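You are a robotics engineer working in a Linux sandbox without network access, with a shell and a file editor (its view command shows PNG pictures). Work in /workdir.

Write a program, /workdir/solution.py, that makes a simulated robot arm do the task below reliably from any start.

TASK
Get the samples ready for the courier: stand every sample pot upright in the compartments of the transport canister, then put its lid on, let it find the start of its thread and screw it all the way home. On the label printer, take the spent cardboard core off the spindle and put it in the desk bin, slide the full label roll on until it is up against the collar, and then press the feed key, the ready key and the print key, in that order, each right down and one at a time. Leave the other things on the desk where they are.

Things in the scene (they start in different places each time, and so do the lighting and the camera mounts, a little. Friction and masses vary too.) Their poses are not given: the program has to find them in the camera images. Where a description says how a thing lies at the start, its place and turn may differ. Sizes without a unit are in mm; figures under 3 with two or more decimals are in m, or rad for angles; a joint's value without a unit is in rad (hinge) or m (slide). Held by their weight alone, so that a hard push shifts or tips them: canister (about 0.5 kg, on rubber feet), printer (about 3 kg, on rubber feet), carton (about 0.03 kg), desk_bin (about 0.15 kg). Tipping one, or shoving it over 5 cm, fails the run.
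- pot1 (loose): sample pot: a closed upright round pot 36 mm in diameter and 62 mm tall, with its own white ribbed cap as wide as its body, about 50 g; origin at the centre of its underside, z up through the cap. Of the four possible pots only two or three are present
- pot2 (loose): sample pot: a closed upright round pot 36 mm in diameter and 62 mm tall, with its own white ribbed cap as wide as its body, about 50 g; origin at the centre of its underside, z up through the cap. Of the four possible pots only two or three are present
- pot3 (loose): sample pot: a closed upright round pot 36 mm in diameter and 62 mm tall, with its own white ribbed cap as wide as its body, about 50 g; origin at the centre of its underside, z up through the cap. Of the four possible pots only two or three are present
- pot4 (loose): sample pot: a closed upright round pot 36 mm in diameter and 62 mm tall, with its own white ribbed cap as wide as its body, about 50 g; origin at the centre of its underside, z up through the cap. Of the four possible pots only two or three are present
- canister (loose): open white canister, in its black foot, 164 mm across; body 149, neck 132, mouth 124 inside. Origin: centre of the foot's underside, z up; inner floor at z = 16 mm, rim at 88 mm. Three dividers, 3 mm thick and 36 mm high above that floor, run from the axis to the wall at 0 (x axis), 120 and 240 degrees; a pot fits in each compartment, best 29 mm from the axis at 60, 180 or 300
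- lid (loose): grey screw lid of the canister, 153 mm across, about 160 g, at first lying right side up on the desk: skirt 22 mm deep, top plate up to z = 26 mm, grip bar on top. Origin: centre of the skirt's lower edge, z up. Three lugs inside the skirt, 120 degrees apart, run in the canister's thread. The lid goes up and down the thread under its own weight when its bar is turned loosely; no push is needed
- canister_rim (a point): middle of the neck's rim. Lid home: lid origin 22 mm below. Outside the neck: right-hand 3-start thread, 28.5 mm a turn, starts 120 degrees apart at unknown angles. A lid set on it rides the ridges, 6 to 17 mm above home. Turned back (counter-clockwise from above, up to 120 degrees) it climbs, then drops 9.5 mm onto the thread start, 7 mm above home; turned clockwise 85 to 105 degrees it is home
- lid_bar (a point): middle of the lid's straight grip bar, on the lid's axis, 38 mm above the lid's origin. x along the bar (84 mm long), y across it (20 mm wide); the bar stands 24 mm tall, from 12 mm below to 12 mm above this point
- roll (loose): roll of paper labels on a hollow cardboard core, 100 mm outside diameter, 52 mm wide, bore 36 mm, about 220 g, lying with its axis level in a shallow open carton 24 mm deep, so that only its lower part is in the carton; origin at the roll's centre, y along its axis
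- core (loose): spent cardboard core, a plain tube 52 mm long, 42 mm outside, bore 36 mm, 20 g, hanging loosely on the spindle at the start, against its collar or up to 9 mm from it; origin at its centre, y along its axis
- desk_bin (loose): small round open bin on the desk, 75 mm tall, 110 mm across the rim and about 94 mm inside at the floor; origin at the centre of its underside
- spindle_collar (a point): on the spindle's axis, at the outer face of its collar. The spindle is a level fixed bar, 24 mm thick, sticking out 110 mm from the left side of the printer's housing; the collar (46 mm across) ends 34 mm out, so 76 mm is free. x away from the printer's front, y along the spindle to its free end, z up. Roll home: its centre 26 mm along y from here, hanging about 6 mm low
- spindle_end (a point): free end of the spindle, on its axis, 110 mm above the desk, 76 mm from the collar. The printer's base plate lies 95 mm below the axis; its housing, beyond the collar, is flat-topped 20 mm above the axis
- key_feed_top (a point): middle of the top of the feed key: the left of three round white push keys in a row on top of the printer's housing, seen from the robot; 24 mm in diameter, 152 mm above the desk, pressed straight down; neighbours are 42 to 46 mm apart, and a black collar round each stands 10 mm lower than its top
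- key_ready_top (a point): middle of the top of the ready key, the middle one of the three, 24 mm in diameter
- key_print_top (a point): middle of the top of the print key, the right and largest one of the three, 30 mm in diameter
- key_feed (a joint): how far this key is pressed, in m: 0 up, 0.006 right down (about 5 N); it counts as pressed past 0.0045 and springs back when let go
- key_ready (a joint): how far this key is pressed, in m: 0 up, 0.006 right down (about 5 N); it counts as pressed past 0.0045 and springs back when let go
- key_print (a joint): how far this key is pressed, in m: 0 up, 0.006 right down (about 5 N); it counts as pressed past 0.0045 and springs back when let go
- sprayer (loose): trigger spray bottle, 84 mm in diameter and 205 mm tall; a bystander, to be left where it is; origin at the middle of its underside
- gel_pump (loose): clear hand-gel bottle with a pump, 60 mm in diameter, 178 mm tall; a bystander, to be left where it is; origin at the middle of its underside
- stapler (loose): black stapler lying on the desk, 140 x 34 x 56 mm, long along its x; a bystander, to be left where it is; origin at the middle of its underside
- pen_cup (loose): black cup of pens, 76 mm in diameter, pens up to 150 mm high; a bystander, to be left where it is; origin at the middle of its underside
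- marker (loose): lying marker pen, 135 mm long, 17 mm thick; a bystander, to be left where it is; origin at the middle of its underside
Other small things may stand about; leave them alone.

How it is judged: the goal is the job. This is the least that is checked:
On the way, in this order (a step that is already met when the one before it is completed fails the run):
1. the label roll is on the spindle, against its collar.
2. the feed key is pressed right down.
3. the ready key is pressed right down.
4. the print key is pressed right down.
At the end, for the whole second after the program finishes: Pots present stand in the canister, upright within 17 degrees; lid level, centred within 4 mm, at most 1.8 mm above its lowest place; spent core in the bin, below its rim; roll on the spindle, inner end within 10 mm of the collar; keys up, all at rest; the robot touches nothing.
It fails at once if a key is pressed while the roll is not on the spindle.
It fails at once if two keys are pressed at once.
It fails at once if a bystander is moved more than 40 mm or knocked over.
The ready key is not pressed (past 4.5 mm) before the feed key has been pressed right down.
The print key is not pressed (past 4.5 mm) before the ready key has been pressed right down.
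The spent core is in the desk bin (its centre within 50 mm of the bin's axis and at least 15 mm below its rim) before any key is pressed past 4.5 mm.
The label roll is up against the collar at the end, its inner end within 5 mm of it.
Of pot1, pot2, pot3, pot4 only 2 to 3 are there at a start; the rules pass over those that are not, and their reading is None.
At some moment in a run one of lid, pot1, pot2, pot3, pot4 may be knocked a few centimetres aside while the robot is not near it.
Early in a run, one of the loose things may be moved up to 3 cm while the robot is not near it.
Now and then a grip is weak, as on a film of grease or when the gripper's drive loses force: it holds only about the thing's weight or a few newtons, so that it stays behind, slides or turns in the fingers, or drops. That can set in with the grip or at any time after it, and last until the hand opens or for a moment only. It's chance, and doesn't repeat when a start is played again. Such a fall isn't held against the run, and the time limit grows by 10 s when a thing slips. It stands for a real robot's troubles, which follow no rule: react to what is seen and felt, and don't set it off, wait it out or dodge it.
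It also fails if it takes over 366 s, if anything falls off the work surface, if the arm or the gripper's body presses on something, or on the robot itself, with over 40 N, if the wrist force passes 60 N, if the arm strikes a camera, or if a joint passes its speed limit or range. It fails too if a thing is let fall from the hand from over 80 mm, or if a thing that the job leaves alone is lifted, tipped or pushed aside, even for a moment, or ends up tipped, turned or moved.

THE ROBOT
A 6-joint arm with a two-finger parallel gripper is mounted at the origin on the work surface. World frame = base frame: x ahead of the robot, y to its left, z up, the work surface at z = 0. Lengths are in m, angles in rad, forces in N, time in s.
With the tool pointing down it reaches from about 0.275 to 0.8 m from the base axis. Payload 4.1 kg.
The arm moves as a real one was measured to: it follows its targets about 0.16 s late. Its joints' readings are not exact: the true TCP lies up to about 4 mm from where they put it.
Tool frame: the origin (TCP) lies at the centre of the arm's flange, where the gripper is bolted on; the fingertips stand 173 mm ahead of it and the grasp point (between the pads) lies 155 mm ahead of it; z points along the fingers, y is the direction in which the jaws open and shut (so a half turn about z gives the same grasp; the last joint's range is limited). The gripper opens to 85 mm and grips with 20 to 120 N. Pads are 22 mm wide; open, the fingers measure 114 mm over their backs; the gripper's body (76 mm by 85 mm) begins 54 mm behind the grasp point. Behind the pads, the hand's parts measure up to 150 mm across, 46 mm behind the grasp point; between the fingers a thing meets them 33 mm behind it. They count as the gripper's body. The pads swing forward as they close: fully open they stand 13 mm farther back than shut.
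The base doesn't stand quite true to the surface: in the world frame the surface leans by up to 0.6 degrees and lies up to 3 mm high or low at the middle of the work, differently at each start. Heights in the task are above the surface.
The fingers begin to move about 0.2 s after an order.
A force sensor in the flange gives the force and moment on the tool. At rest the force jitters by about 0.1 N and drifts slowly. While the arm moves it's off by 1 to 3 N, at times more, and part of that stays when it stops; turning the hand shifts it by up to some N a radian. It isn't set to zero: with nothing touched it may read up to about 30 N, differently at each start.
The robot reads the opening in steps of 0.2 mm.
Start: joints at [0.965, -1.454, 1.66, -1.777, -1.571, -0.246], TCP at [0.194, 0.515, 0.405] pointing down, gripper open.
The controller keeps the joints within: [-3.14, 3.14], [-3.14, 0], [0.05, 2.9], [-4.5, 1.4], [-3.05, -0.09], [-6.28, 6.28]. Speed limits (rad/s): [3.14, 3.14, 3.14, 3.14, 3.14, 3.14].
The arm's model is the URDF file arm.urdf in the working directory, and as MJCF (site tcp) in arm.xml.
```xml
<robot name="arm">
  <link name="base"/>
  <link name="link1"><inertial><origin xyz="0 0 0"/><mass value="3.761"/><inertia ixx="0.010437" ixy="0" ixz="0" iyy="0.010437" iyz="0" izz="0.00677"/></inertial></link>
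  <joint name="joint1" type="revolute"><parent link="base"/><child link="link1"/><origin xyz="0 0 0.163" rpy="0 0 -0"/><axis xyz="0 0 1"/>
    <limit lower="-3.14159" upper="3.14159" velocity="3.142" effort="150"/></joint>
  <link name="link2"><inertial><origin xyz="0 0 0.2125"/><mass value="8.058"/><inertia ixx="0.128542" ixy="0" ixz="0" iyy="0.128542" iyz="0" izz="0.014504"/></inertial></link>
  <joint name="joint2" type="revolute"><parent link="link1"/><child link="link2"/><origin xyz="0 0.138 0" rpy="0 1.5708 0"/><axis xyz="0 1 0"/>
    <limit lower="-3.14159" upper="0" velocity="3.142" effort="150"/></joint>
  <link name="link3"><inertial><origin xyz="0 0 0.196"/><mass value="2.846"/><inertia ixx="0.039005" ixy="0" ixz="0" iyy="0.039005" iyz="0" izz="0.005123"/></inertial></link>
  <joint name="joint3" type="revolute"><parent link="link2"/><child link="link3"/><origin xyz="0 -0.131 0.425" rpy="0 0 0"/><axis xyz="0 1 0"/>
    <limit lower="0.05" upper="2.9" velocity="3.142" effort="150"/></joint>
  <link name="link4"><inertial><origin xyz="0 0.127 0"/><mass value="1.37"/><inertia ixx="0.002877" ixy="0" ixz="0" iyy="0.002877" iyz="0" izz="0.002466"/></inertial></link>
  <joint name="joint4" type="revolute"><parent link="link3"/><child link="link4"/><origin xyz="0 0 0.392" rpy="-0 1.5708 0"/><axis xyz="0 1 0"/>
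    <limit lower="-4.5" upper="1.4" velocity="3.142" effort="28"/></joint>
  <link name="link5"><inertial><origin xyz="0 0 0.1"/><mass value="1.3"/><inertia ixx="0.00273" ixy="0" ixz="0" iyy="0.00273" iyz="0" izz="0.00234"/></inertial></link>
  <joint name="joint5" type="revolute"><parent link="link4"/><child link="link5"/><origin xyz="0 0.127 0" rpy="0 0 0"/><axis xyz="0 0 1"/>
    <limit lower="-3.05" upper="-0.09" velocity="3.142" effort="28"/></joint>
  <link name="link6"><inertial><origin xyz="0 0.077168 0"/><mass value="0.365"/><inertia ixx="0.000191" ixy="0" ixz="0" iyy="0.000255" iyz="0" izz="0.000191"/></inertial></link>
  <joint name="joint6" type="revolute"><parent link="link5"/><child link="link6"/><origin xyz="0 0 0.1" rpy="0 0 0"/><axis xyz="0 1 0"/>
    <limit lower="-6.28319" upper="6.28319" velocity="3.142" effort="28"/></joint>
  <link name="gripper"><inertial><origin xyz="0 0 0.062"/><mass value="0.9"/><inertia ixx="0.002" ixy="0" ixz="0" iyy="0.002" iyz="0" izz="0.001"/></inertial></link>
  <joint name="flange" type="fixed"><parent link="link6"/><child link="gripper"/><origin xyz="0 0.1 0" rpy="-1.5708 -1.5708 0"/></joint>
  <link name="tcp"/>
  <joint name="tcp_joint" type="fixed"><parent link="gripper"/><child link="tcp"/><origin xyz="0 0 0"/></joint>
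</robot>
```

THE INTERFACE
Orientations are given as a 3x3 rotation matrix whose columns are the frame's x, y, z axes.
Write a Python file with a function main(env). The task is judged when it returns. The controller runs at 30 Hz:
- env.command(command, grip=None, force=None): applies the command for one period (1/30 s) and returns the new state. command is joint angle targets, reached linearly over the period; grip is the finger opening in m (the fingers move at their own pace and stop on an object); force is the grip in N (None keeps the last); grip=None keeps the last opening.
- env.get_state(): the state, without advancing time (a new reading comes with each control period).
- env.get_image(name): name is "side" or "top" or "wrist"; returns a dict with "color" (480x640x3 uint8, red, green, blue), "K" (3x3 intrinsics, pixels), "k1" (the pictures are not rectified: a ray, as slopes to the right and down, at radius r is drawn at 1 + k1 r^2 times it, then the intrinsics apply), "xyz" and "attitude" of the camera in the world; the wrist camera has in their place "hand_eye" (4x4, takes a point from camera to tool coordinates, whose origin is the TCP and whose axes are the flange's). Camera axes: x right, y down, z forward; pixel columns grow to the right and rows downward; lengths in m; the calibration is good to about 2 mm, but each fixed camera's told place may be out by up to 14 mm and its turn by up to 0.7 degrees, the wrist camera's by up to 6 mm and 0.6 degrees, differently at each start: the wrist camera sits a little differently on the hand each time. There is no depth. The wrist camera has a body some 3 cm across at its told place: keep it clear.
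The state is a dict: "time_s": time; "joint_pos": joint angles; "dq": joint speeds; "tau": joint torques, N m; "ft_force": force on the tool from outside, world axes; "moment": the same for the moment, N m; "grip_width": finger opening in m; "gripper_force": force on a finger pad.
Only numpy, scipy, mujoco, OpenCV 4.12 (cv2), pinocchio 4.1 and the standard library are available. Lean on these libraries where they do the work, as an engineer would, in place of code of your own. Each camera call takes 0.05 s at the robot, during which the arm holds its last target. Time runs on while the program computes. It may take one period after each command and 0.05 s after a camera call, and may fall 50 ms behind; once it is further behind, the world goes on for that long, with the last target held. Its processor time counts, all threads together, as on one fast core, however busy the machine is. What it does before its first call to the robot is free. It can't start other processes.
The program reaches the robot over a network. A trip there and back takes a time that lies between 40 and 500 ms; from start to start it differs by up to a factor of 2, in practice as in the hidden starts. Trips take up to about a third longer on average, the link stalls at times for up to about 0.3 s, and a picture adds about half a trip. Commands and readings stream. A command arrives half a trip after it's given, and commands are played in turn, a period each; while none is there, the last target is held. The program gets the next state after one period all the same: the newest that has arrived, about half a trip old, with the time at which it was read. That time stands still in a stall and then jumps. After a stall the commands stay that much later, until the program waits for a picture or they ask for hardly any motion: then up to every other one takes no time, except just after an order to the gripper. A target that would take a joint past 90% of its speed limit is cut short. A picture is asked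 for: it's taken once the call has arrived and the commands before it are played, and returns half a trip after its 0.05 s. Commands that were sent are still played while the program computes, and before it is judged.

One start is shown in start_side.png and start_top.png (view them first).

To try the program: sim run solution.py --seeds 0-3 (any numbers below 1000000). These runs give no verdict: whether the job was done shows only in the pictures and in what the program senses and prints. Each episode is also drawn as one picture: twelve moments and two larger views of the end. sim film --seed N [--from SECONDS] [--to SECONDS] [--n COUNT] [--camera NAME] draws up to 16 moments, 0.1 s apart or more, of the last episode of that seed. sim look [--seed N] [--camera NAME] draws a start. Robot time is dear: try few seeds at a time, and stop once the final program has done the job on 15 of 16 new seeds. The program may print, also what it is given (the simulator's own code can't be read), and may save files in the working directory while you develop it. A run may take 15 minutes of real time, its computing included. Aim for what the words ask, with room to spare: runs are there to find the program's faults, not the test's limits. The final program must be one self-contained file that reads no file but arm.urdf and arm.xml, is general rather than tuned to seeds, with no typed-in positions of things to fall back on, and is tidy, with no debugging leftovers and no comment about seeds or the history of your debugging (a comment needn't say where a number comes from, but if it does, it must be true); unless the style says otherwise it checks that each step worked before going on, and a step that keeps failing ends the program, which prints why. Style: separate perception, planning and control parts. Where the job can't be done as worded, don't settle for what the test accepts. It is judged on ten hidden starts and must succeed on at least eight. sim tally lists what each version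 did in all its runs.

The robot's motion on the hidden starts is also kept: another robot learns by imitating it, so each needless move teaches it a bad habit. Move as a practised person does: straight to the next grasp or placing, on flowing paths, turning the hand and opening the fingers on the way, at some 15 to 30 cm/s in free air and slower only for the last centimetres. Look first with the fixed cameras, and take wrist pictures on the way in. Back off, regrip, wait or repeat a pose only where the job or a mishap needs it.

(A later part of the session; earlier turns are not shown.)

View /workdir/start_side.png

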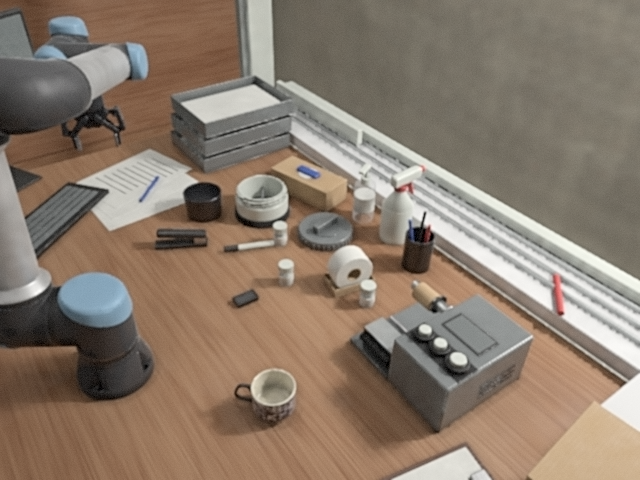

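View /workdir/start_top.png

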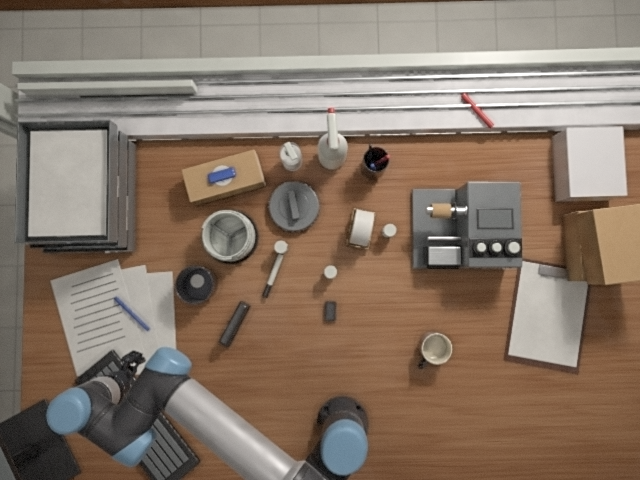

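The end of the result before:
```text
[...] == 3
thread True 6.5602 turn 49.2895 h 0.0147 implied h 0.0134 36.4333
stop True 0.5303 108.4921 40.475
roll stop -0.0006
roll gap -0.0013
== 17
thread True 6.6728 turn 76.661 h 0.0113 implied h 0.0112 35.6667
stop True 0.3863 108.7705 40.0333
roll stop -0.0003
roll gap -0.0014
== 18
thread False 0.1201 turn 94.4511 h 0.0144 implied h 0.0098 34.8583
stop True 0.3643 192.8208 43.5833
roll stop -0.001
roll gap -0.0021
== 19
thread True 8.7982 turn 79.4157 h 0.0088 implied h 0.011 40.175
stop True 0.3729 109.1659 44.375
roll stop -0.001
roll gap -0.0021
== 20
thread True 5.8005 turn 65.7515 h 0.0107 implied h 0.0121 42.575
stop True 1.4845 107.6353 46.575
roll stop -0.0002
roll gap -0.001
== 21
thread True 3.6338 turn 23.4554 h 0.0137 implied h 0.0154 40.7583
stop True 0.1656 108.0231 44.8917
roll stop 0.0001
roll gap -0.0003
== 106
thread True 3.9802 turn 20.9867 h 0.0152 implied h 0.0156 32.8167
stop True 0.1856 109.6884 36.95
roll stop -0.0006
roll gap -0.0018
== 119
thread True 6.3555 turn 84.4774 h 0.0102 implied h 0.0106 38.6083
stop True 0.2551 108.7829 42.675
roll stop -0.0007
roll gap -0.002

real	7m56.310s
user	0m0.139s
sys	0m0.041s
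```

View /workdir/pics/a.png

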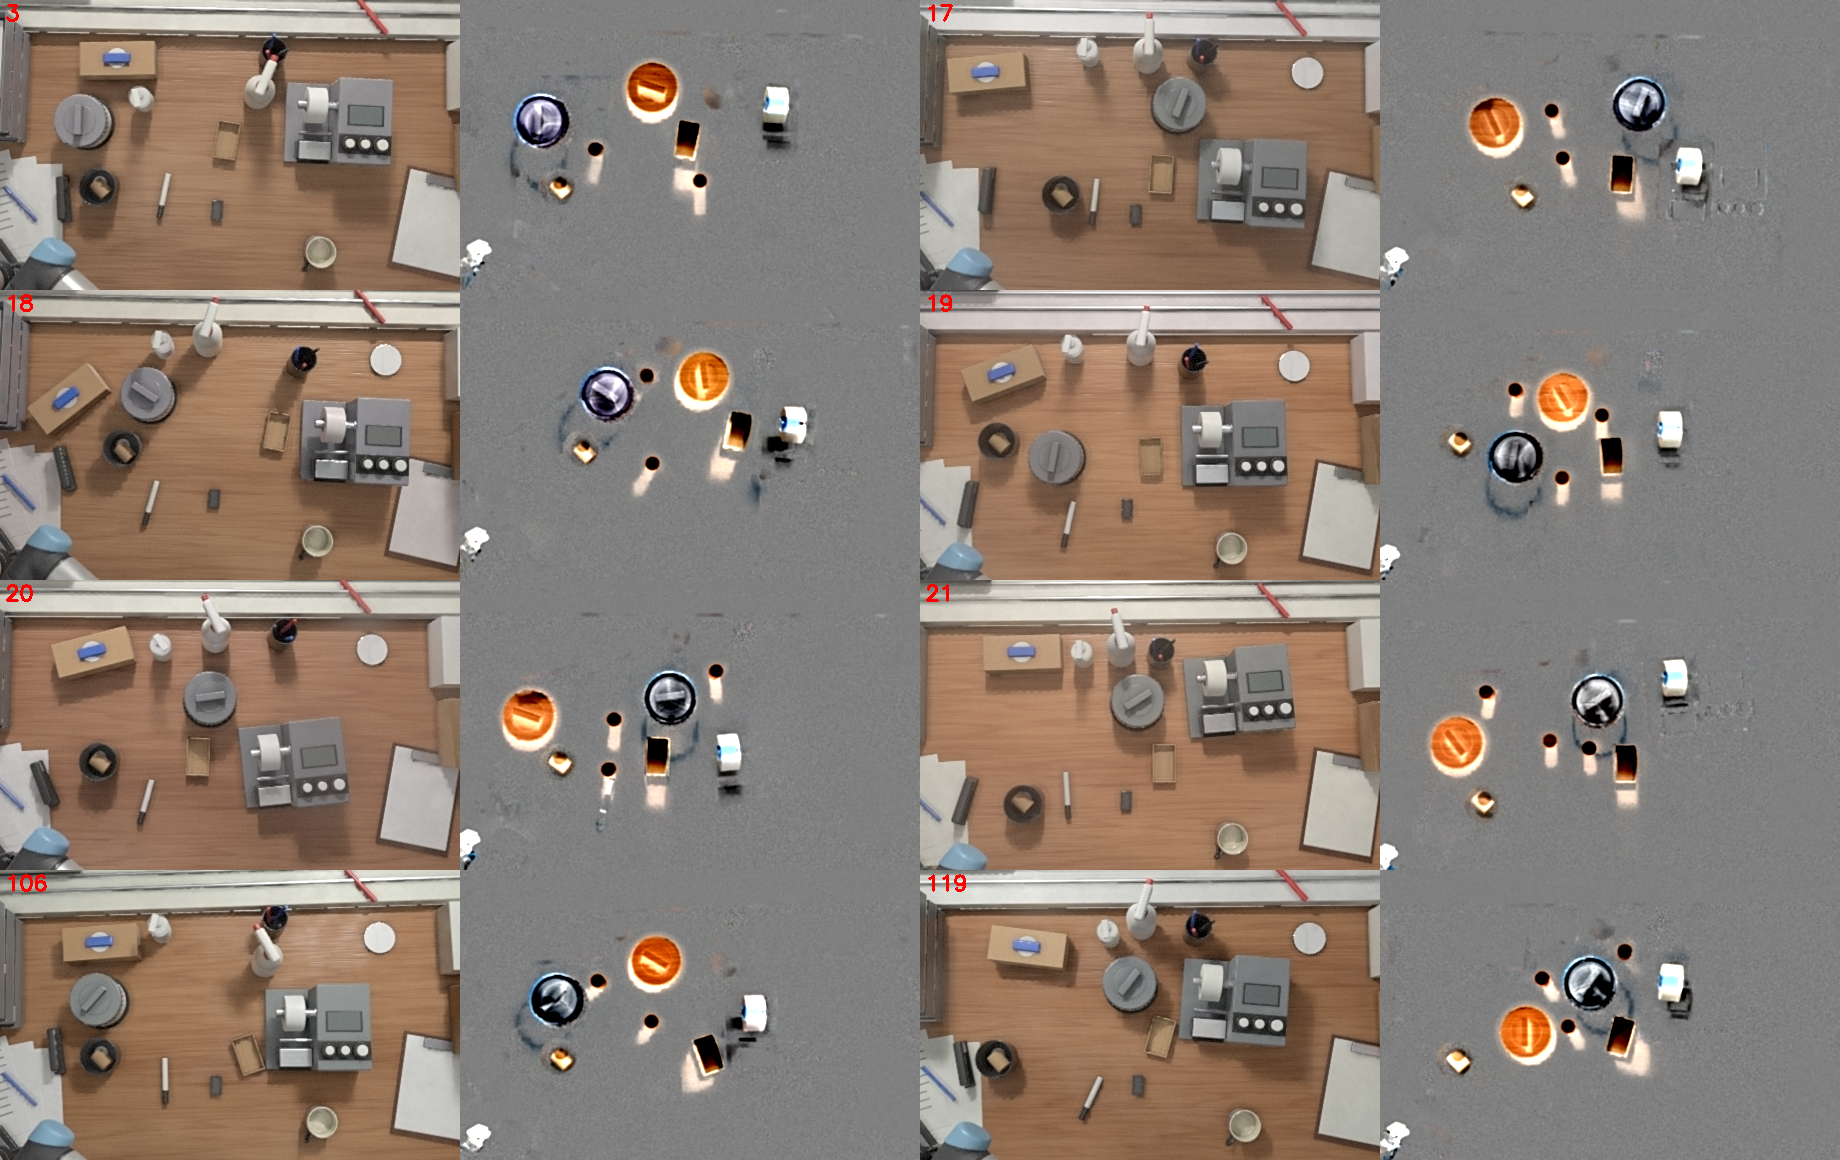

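```bash
cd /workdir; cat data/run20.log | head -60; wc -l parts/*.py; ls
```

```bash
cd /workdir; cat parts/p0.py parts/p0b.py parts/p1.py parts/p1b.py
```

```bash
cd /workdir; cat parts/p1c.py
```

```bash
cd /workdir; cat parts/p2.py parts/p3.py parts/p3b.py
```

```bash
cd /workdir; cat parts/p4.py parts/p4b.py
```

```bash
cd /workdir; sed -n 1,330p parts/p5.py
```

```bash
cd /workdir; sed -n 331,800p parts/p5.py
```

```text
rect 0.052 (np.float32(0.8922839), array([0.43 , 0.04 , 0.053])) 0.8923
clear 0.0376
calib [ 0.1819 -1.3547  2.41  ] [-0.0121 -0.0009  0.0976] 0.8421
look 0 3.75 [0.3678 0.164  0.18   0.6874 0.    ]
pot [0.3978 0.1961 0.0619] 0.9231 (np.int64(54), np.int64(57))
clear 0.0384
grip 0.0295 20.8856 5.725
Packing a pot: the fingers missed.
clear 0.032
look 1 7.975 [0.3717 0.1814 0.18   0.5129 0.    ]
pot [0.3823 0.1836 0.0631] 0.791 (np.int64(44), np.int64(44))
clear 0.04
grip 0.0352 24.8915 9.7833
look 2 12.3667 [0.5793 0.0081 0.18   0.2793 0.    ]
held pot -0.0 -0.0022 0.8889
canister [0.6027 0.0152 0.0917] 0.9444 0.5397 [0.6011 0.014  0.0883]
refine [0.6027 0.0152 0.0917] [0. 0.] [0. 0. 0. 0. 0.]
clear 0.04
look 3 16.075 [0.5326 0.1517 0.18   1.1519 0.    ]
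pot [0.5435 0.1796 0.0649] 0.9403 (np.int64(50), np.int64(51))
clear 0.04
grip 0.0352 25.1968 17.9
look 4 20.3167 [ 0.6206 -0.0094  0.18    2.1991  0.    ]
held pot 0.0006 -0.0015 0.7808
canister [0.6039 0.0144 0.0919] 0.9355 0.5674 [0.6052 0.0152 0.0912]
refine [0.6035 0.0152 0.092 ] [-0.1208  0.4945] [-0.1193  0.0762 -0.1211  0.1193 -0.0762  0.1211 -0.0966  0.3956]
clear 0.0224
look 5 23.9167 [ 0.718  -0.1175  0.184   3.2463  0.    ]
pot [ 0.6856 -0.1206  0.066 ] 1.0 (np.int64(48), np.int64(50))
clear 0.02
grip 0.0352 25.1612 25.7167
look 6 28.0333 [0.6159 0.043  0.18   4.2935 0.    ]
held pot 0.0015 0.0008 0.5833
canister [0.6035 0.0159 0.0923] 0.9135 0.4481 [0.6035 0.0152 0.0916]
refine [0.6035 0.0154 0.0922] [-0.0426  0.642 ] [ 0.088  -0.0208 -0.2257 -0.0644 -0.2352  0.0271 -0.0236  0.256   0.1986 -0.0341  0.5136]
look 7 31.075 [0.6157 0.0429 0.17   4.2935 0.    ]
canister [0.6035 0.0155 0.0922] 0.8925 0.3956 [0.6035 0.0154 0.0918]
refine [0.6035 0.0155 0.0922] [-0.0377  0.6427] [ 0.0949 -0.0177 -0.2111 -0.063  -0.2426  0.0418 -0.0098  0.248   0.2132 -0.0221  0.0122 -0.0439 -0.0302  0.5142]
in slot 1.1519 [ 0.0004 -0.0005 -0.0024] 0.9255 0.8011
in slot 3.2463 [ 0.0017  0.0005 -0.0019] 0.9417 0.9153
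in slot 5.3407 [-0.0008  0.0024 -0.0017] 0.8627 0.8042
look 8 33.925 [0.5655 0.4637 0.1834 4.3808 0.    ]
lid [0.5582 0.4374 0.0238] 0.9786 0.88
grip 0.0191 41.105 35.8083
look 9 39.025 [0.6035 0.0155 0.158  2.618  0.    ]
plate: to hand [ 0.4104 -0.9317  0.2318] to home [ 0.4104 -0.9317 38.2318] 0.6232
look 10 40.6417 [0.6031 0.0157 0.1364 2.618  0.    ]
plate: to hand [ 1.085  -1.0392 -5.6819] to home [ 0.7295 -0.8339 10.7022] 0.7464
thread True 5.8005 turn 65.7515 h 0.0107 implied h 0.0121 42.575
stop True 1.4845 107.6353 46.575
look 11 47.525 [0.6035 0.0155 0.1233 1.4858 0.    ]
plate: to hand [ 1.1155 -0.8063 -3.0172] to home [ 1.1155 -0.8063  0.3266] 0.7647
look 12 50.5917 [ 0.4435 -0.1081  0.21   -1.4693  0.    ]
core [ 0.4456 -0.1427  0.1077] 0.9748 94.4609
grip 0.0404 25.1817 52.325
look 13 55.7667 [ 0.4378  0.3503  0.18   -2.2783  0.    ]
bin [0.4267 0.3419 0.0751] 0.4062 (np.float32(0.7969801), array([0.4268, 0.3411, 0.0752]))
look 14 57.675 [ 0.4267  0.3419  0.0601 -2.2783  0.    ]
core in bin 1837.0936
look 15 60.125 [ 0.4649  0.0523  0.21   -3.1416  0.    ]
   98 parts/p0.py
    3 parts/p0b.py
  163 parts/p1.py
  136 parts/p1b.py
  404 parts/p1c.py
  191 parts/p2.py
   66 parts/p3.py
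  104 parts/p3b.py
   36 parts/p4.py
  126 parts/p4b.py
  641 parts/p5.py
 1968 total
arm.urdf
arm.xml
data
dev
parts
pics
start_side.png
start_top.png
```

```text
"""Pack the sample canister, reload the label printer and press its keys.

Perception finds things with the fixed cameras and measures them with the wrist camera.
Planning chooses hand turns, clearances and timed paths. Control streams the paths and
watches the force sensor. The job at the end of the file strings the steps together.

Lengths are in m, angles in rad. A hand pose is (x, y, z, yaw, pitch): the place of the
grasp point, the heading of the tool's x axis, and the tilt about the jaws' axis.
"""
from collections import deque
from dataclasses import dataclass
from itertools import permutations

import cv2
import numpy as np
import pinocchio as pin
from scipy import ndimage
from scipy.optimize import least_squares
from scipy.spatial.transform import Rotation

cv2.setNumThreads(1)

DEG = np.pi / 180
UP = np.array([0.0, 0.0, 1.0])
PERIOD = 1 / 30

# The hand.
GRASP_DEPTH = 0.155
FULL_OPENING = 0.085
PAD_WIDTH = 0.022
REACH = (0.275, 0.80)

# The things.
POT_RADIUS, POT_HEIGHT = 0.018, 0.062
CANISTER_FLOOR, CANISTER_RIM = 0.016, 0.088
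MOUTH_RADIUS, NECK_RADIUS, FOOT_RADIUS = 0.062, 0.066, 0.082
DIVIDER_TOP = 0.052
LID_RADIUS, LID_PLATE, LID_HOME = 0.0765, 0.026, 0.066
BAR_LENGTH, BAR_WIDTH, BAR_TOP = 0.084, 0.020, 0.050
THREAD_LEAD = 0.0285 / (2 * np.pi)
THREAD_START, THREAD_CREST = 0.007, 0.0165
ROLL_RADIUS, ROLL_WIDTH, BORE_RADIUS = 0.050, 0.052, 0.018
CORE_RADIUS, CORE_LENGTH = 0.021, 0.052
BIN_RADIUS, BIN_HEIGHT = 0.055, 0.075
SPINDLE_RADIUS, SPINDLE_HEIGHT, SPINDLE_FREE = 0.012, 0.110, 0.076
COLLAR_RADIUS = 0.023
PRINTER_BASE, HOUSING_TOP = 0.015, 0.130
HANGING_HEIGHT = SPINDLE_HEIGHT + SPINDLE_RADIUS - BORE_RADIUS
# Extents along the spindle and towards the printer's back, from where the core first hangs.
PRINTER = ((-0.215, 0.068), (-0.16, 0.082))
HOUSING = ((-0.215, -0.06), (-0.16, 0.082))
PRINT_HEAD = ((-0.06, 0.04), (-0.16, -0.07))
KEY_HEIGHT, KEY_TRAVEL = 0.152, 0.006
KEY_RADII = {"feed": 0.012, "ready": 0.012, "print": 0.015}


class StepFailed(Exception):
    """A step of the job could not be completed."""


def heading(angle):
    """Level unit vector(s) at the given angle(s) from the x axis."""
    angle = np.asarray(angle, float)
    return np.stack([np.cos(angle), np.sin(angle), np.zeros_like(angle)], axis=-1)


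def wrap(angle, period=2 * np.pi):
    return (angle + period / 2) % period - period / 2


def hand_pose(point, yaw, pitch=0.0):
    return np.array([*point, yaw, pitch], float)


def shifted(pose, offset):
    return pose + np.array([*offset, 0.0, 0.0])


def at_height(pose, z):
    return shifted(pose, (z - pose[2]) * UP)


def tool_frame(pose):
    """The flange's 4x4 frame for a hand pose."""
    yaw, pitch = pose[3:]
    y = -heading(yaw + np.pi / 2)
    z = np.sin(pitch) * heading(yaw) - np.cos(pitch) * UP
    frame = np.eye(4)
    frame[:3] = np.column_stack([np.cross(y, z), y, z, pose[:3] - GRASP_DEPTH * z])
    return frame


def tip_reach(opening):
    """How far the fingertips stand beyond the grasp point; the pads swing on an arc."""
    return np.interp(opening, [0.0, 0.020, 0.036, 0.052, 0.070, 0.085],
                     [0.018, 0.0178, 0.0165, 0.0142, 0.010, 0.005])


def log(*a):  #DEV
    print(*[np.round(x,4) if isinstance(x,(float,np.ndarray,np.floating)) else x for x in a])  #DEV
np.set_printoptions(precision=4,suppress=True,linewidth=170)  #DEV
# ======================================================================================
# Perception
# ======================================================================================

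class Picture:
    """A colour image together with the camera that took it."""

    def __init__(self, shot, frame):
        self.color = shot["color"].astype(np.float32)
        self.K = np.asarray(shot["K"], float)
        self.k1 = float(shot["k1"])
        self.frame = frame
        self.eye = frame[:3, 3]
        self.visible = np.ones(self.color.shape[:2], np.float32)
        sample = self.color[::6, ::6].reshape(-1, 3)
        wooden = warmth(sample) > 0.12
        self.wood = np.median(sample[wooden] if wooden.any() else sample, axis=0)

    @classmethod
    def from_fixed_camera(cls, shot):
        frame = np.eye(4)
        frame[:3, :3], frame[:3, 3] = shot["attitude"], shot["xyz"]
        return cls(shot, frame)

    @property
    def grey(self):
        return self.color @ np.full(3, 1 / 3, np.float32)

    @property
    def pale(self):
        """Zero on wood, lit or shaded, and positive on white and grey things."""
        return self.color[..., 2] - self.color[..., 0] * (self.wood[2] / self.wood[0])

    def hide(self, vertices):
        """Leave out the part of the picture that a convex body covers."""
        outline = cv2.convexHull(self.project(vertices).astype(np.int32))
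        cv2.fillConvexPoly(self.visible, outline, 0)

    def shows(self, points):
        return self.sample(self.project(np.atleast_2d(points))[None], self.visible).min() > 0.99

    def project(self, points):
        local = (points - self.eye) @ self.frame[:3, :3]
        slopes = local[..., :2] / np.maximum(local[..., 2:], 1e-3)
        r2 = np.minimum((slopes ** 2).sum(-1, keepdims=True), 2.0)
        return slopes * (1 + self.k1 * r2) * self.K[[0, 1], [0, 1]] + self.K[:2, 2]

    def on_plane(self, pixels, z):
        """Where the rays through the pixels meet the level plane at height z."""
        pixels = np.asarray(pixels, float)
        if not pixels.size:
            return np.empty((0, 3))
        slopes = cv2.undistortPoints(pixels.reshape(-1, 1, 2), self.K, np.array([self.k1, 0, 0, 0]))
        rays = np.insert(slopes.reshape(pixels.shape), 2, 1.0, axis=-1) @ self.frame[:3, :3].T
        return self.eye + rays * ((z - self.eye[2]) / rays[..., 2])[..., None]

    def sample(self, pixels, image=None):
        """Interpolated values at a 2-D array of pixels; zero outside the picture."""
        image = self.color if image is None else image
        return cv2.remap(image, pixels.astype(np.float32), None, cv2.INTER_LINEAR)


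def warmth(color):
    """Red over blue: high for wood and cardboard, about zero for white, grey and black."""
    return (color[..., 0] - color[..., 2]) / (color.sum(-1) + 15)


def yellowness(color):
    """Hue between red (0) and yellow (1); cardboard is yellower than the desk."""
    return (color[..., 1] - color[..., 2]) / np.maximum(color[..., 0] - color[..., 2], 10)


class PlanView:
    """A picture redrawn as a map of one level plane, as soft colour classes."""

    def __init__(self, picture, centre, half_size, step):
        self.step = step
        half_size = np.broadcast_to(half_size, 2)
        x, y = (c + np.arange(-h, h + step / 2, step) for c, h in zip(centre, half_size))
        self.points = np.stack(np.broadcast_arrays(x[:, None], y[None], centre[2]), axis=-1)
        pixels = picture.project(self.points)
        color = picture.sample(pixels)
        self.seen = (picture.sample(pixels, picture.visible) > 0.99).astype(np.float32)
        self.light = light = color.mean(-1) / picture.wood.mean()
        self.plain = np.clip(1.6 - 2.2 * warmth(color) / warmth(picture.wood), 0, 1)
        self.white = self.plain * np.clip((light - 0.95) / 0.45, 0, 1)
        self.black = self.plain * np.clip((0.85 - light) / 0.25, 0, 1)
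        self.paper = (self.plain + self.white - self.black) / 2
        self.wood = 1 - self.plain
        smooth = cv2.GaussianBlur(color, (0, 0), 0.003 / step)
        self.card = self.wood * np.clip((yellowness(smooth) - yellowness(picture.wood) - 0.015) / 0.05, 0, 1)
        self.red = (color[..., 0] > 1.5 * color[..., 1] + 10) & (yellowness(color) < 0.15)

    def _mean(self, layer, kernel):
        """Mean of a layer under a kernel, over the cells that are seen."""
        kernel = (kernel / kernel.sum()).astype(np.float32)
        total = cv2.filter2D((layer * self.seen).astype(np.float32), -1, kernel)
        if self.seen.all():
            return total
        return (total + 0.025) / (cv2.filter2D(self.seen, -1, kernel) + 0.05)

    def _offsets(self, radius):
        n = int(radius / self.step) + 1
        return np.mgrid[-n:n + 1, -n:n + 1] * self.step

    def ring(self, layer, inner, outer):
        radius = np.hypot(*self._offsets(outer))
        return self._mean(layer, (radius >= inner) & (radius <= outer))

    def box(self, layer, length, width, yaw, border=0.0):
        """Mean inside a turned rectangle or, given a border, in a band around it."""
        x, y = self._offsets(np.hypot(length, width) / 2 + 1.5 * border)
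        c, s = np.cos(yaw), np.sin(yaw)
        outside = np.maximum(abs(c * x + s * y) - length / 2, abs(c * y - s * x) - width / 2)
        return self._mean(layer, (outside > 0) & (outside <= border) if border else outside <= 0)

    def peaks(self, score, least, spacing=0.03):
        """(score, point, cell) of the local maxima within the arm's reach, best first."""
        distance = np.hypot(self.points[..., 0], self.points[..., 1])
        score = np.where((distance > REACH[0] - 0.05) & (distance < REACH[1] + 0.02), score, -1.0)
        found = []
        while score.max() > least and len(found) < 24:
            cell = np.unravel_index(score.argmax(), score.shape)
            found.append((score[cell], self.points[cell].copy(), cell))
            n = int(spacing / self.step)
            score[max(cell[0] - n, 0):cell[0] + n + 1, max(cell[1] - n, 0):cell[1] + n + 1] = -1.0
        return found


def canister_score(v):
    rim = v.ring(v.light, 0.061, 0.070)
    stands_out = np.minimum(rim - v.ring(v.light, 0.035, 0.055), rim - v.ring(v.light, 0.078, 0.086))
    return v.ring(v.plain, 0, 0.072) ** 3 * (0.2 + 2 * stands_out / (rim + 0.1)) - v.ring(v.black, 0, 0.060)


def lid_score(v):
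    return (v.ring(v.plain, 0.060, 0.074) - v.ring(v.wood, 0, 0.060) - v.ring(v.plain, 0.080, 0.090)
            - v.ring(v.black, 0, 0.070) / 3)


def bin_score(v):
    dark = 0.7 * v.black + 0.3 * np.clip((0.85 - v.light) / 0.25, 0, 1)
    return v.ring(dark, 0.036, 0.053) - v.ring(dark, 0.058, 0.068)


def pot_score(v):
    return ((v.ring(v.plain, 0.008, 0.016) + v.ring(v.white, 0, 0.016)) / 2 - v.ring(v.black, 0, 0.028)
            - (v.ring(v.white, 0.021, 0.028) + v.ring(v.plain, 0.021, 0.028)) / 2)


def key_score(v):
    top = v.ring(v.light, 0, 0.011)
    return v.ring(v.plain, 0, 0.021) ** 2 * (top - v.ring(v.light, 0.017, 0.022)) / (top + 0.3)


def rectangle_score(v, layer, length, width):
    """How well a rectangle stands out in a layer at each cell, and its best heading there."""
    yaws = np.arange(0, 180, 10) * DEG
    scores = np.array([v.box(layer, length - 0.004, width - 0.004, yaw)
                       - v.box(layer, length + 0.004, width + 0.004, yaw, 0.010) for yaw in yaws])
    return scores.max(0), yaws[scores.argmax(0)]


def circle(centre, radius, axis=UP, count=48):
    u = np.cross(axis, UP if abs(axis[2]) < 0.7 else heading(0.0))
    u /= np.linalg.norm(u)
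    angles = np.arange(count)[:, None] * 2 * np.pi / count
    return centre + radius * (np.cos(angles) * u + np.sin(angles) * np.cross(axis, u))


def cylinder(centre, radius, length, axis=UP):
    ring = circle(centre, radius, axis)
    return np.concatenate([ring - axis * length / 2, ring + axis * length / 2])


def outline_samples(picture, parts):
    """Points along the outlines of convex parts, as weights on the vertices, with normals."""
    weights, normals, first = [], [], 0
    total = sum(map(len, parts))
    for part in parts:
        pixels = picture.project(part)
        a = cv2.convexHull(pixels.astype(np.float32), returnPoints=False)[:, 0]
        b = np.roll(a, -1)
        sides = pixels[b] - pixels[a]
        lengths = np.linalg.norm(sides, axis=1) + 1e-9
        ends = np.cumsum(lengths)
        along = np.arange(0.5, ends[-1], max(2.0, ends[-1] / 240))
        side = np.searchsorted(ends, along)
        left = (ends[side] - along) / lengths[side]
        weight = np.zeros((len(along), total))
        weight[np.arange(len(along)), first + a[side]] = left
        weight[np.arange(len(along)), first + b[side]] = 1 - left
        weights.append(weight)
        normals.append(sides[side, ::-1] * [1, -1] / lengths[side, None])
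        first += len(part)
    return np.concatenate(weights), np.concatenate(normals)


def fit_outline(picture, layer, shape, guess, spread, reaches=(8, 4, 2), contrast=2.0, signed=True, keep=None):
    """Adjust a shape's parameters until its outline lies on the picture's edges.

    shape(parameters) gives a list of convex parts, as vertices. The layer is an image that
    is higher inside the outline than outside it, unless signed is false. Spread says how far
    each guess may be out; keep(points) selects the stretches of outline that can be seen.
    Returns the parameters and the share of the visible outline that found an edge.
    """
    guess, spread = np.asarray(guess, float), np.asarray(spread, float)
    found, share = guess, 0.0
    for reach in reaches:
        parts = shape(found)
        weights, normals = outline_samples(picture, parts)
        points = weights @ np.concatenate(parts)
        offsets = np.arange(-reach - 1, reach + 1.1, 0.5)
        lines = picture.project(points)[:, None] + offsets[:, None] * normals[:, None]
        shown = ndimage.minimum_filter1d(picture.sample(lines, picture.visible), 7, axis=1)[:, 2:-2] > 0.99
        usable = shown[:, shown.shape[1] // 2].copy()
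        if keep is not None:
            usable &= keep(points)
        profile = picture.sample(lines, layer)
        fall = shown * (profile[:, :-4] - profile[:, 4:]) / 2
        fall = fall if signed else abs(fall)
        offsets = offsets[2:-2]
        best = (fall * np.exp(-0.5 * (offsets / reach) ** 2))[:, 1:-1].argmax(1) + 1
        rows = np.arange(len(best))
        for _ in range(2):
            best = np.clip(best + fall[rows[:, None], best[:, None] + [-1, 0, 1]].argmax(1) - 1, 1, len(offsets) - 2)
        before, peak, after = (fall[rows, best + i] for i in (-1, 0, 1))
        edge = usable & (peak > contrast) & (peak >= np.maximum(before, after))
        if edge.sum() < 10:
            return found, 0.0
        shift = offsets[best] + 0.25 * (after - before) / np.maximum(2 * peak - before - after, 1e-6)
        target = ((picture.project(points) * normals).sum(1) + shift)[edge]
        weights, normals = weights[edge], normals[edge]

        def misses(parameters):
            return (picture.project(weights @ np.concatenate(shape(parameters))) * normals).sum(1) - target

        def residuals(parameters):
            miss = misses(parameters)
            return np.r_[0.5 * miss / np.sqrt(1 + (2.5 * miss / reach) ** 2), (parameters - guess) / spread]

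        found = found + spread * least_squares(lambda change: residuals(found + spread * change),
                                               np.zeros(len(found)), ftol=1e-4, max_nfev=15).x
        share = (abs(misses(found)) < reach / 2).sum() / usable.sum()
    return found, share


def pad_shapes(opening):
    """The black rubber of both finger pads, with its rounded corners, in the tool frame."""
    tip, half, corner = GRASP_DEPTH + tip_reach(opening) - 0.0005, PAD_WIDTH / 2 - 0.0003, 0.003
    profile = [(half, tip - 0.036), (half, tip - corner), (half - corner, tip)]
    return [np.array([(end * x, side * (opening / 2 + y), z) for x, z in profile
                      for end in (-1, 1) for y in (0.0, 0.0015)]) for side in (-1, 1)]


def finger_shapes(opening):
    """Convex bodies that cover the pads, links and palm, in the tool frame."""
    tip, half = GRASP_DEPTH + tip_reach(opening) + 0.001, opening / 2
    sections = [(0.012, [(half - 0.001, tip), (half + 0.016, tip), (half - 0.001, tip - 0.05), (half + 0.02, tip - 0.05)]),
                (0.018, [(0.004, 0.075), (half + 0.004, tip - 0.042), (half + 0.036, tip - 0.042), (0.08, 0.06)]),
                (0.020, [(0.0, 0.087), (0.045, 0.087), (0.0, 0.05), (0.045, 0.05)])]
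    return [np.array([(end * x, side * y, z) for y, z in section for end in (-1, 1)])
            for x, section in sections for side in (-1, 1)]


def calibrate_on_fingers(shots, opening):
    """The wrist camera's place on the hand, from where the pads show in its pictures."""
    told = np.array(shots[0]["hand_eye"], float)
    picture = Picture(shots[0], told)
    dark = -40 * np.log(np.max([shot["color"][..., 0] for shot in shots], axis=0).astype(np.float32) + 25)
    pads = pad_shapes(opening)

    def shape(error):
        return [(pad - picture.eye - error[:3]) @ Rotation.from_rotvec(error[3:]).as_matrix() + picture.eye
                for pad in pads]

    def exposed(points):
        return points[:, 2] > pads[0][:, 2].max() - 0.024

    def edge_strength(error):
        points = (weights @ np.concatenate(shape(error)))[shown]
        pairs = picture.sample(picture.project(points)[:, None] + [[-2.5], [2.5]] * normals[shown, None], dark)
        return np.clip(pairs[:, 0] - pairs[:, 1], -25, 25).mean()

    weights, normals = outline_samples(picture, pads)
    shown = exposed(weights @ np.concatenate(pads))
    steps = np.arange(-0.007, 0.0075, 0.001)
    rough = max((np.array([x, y, z, 0, 0, 0]) for x in steps for y in steps for z in steps[1::3]), key=edge_strength)
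    error, share = fit_outline(picture, dark, shape, rough, [0.01] * 3 + [0.1 * DEG, 0.1 * DEG, 0.3 * DEG],
                               (5, 3, 2), keep=exposed)
    if share < 0.4:
        raise StepFailed("the finger pads cannot be made out in the wrist camera")
    hand_eye = told.copy()
    hand_eye[:3, :3] = Rotation.from_rotvec(error[3:]).as_matrix() @ told[:3, :3]
    hand_eye[:3, 3] += error[:3]
    log('calib',error[:3]*1e3,error[3:]/DEG,share)  #DEV
    return hand_eye
```

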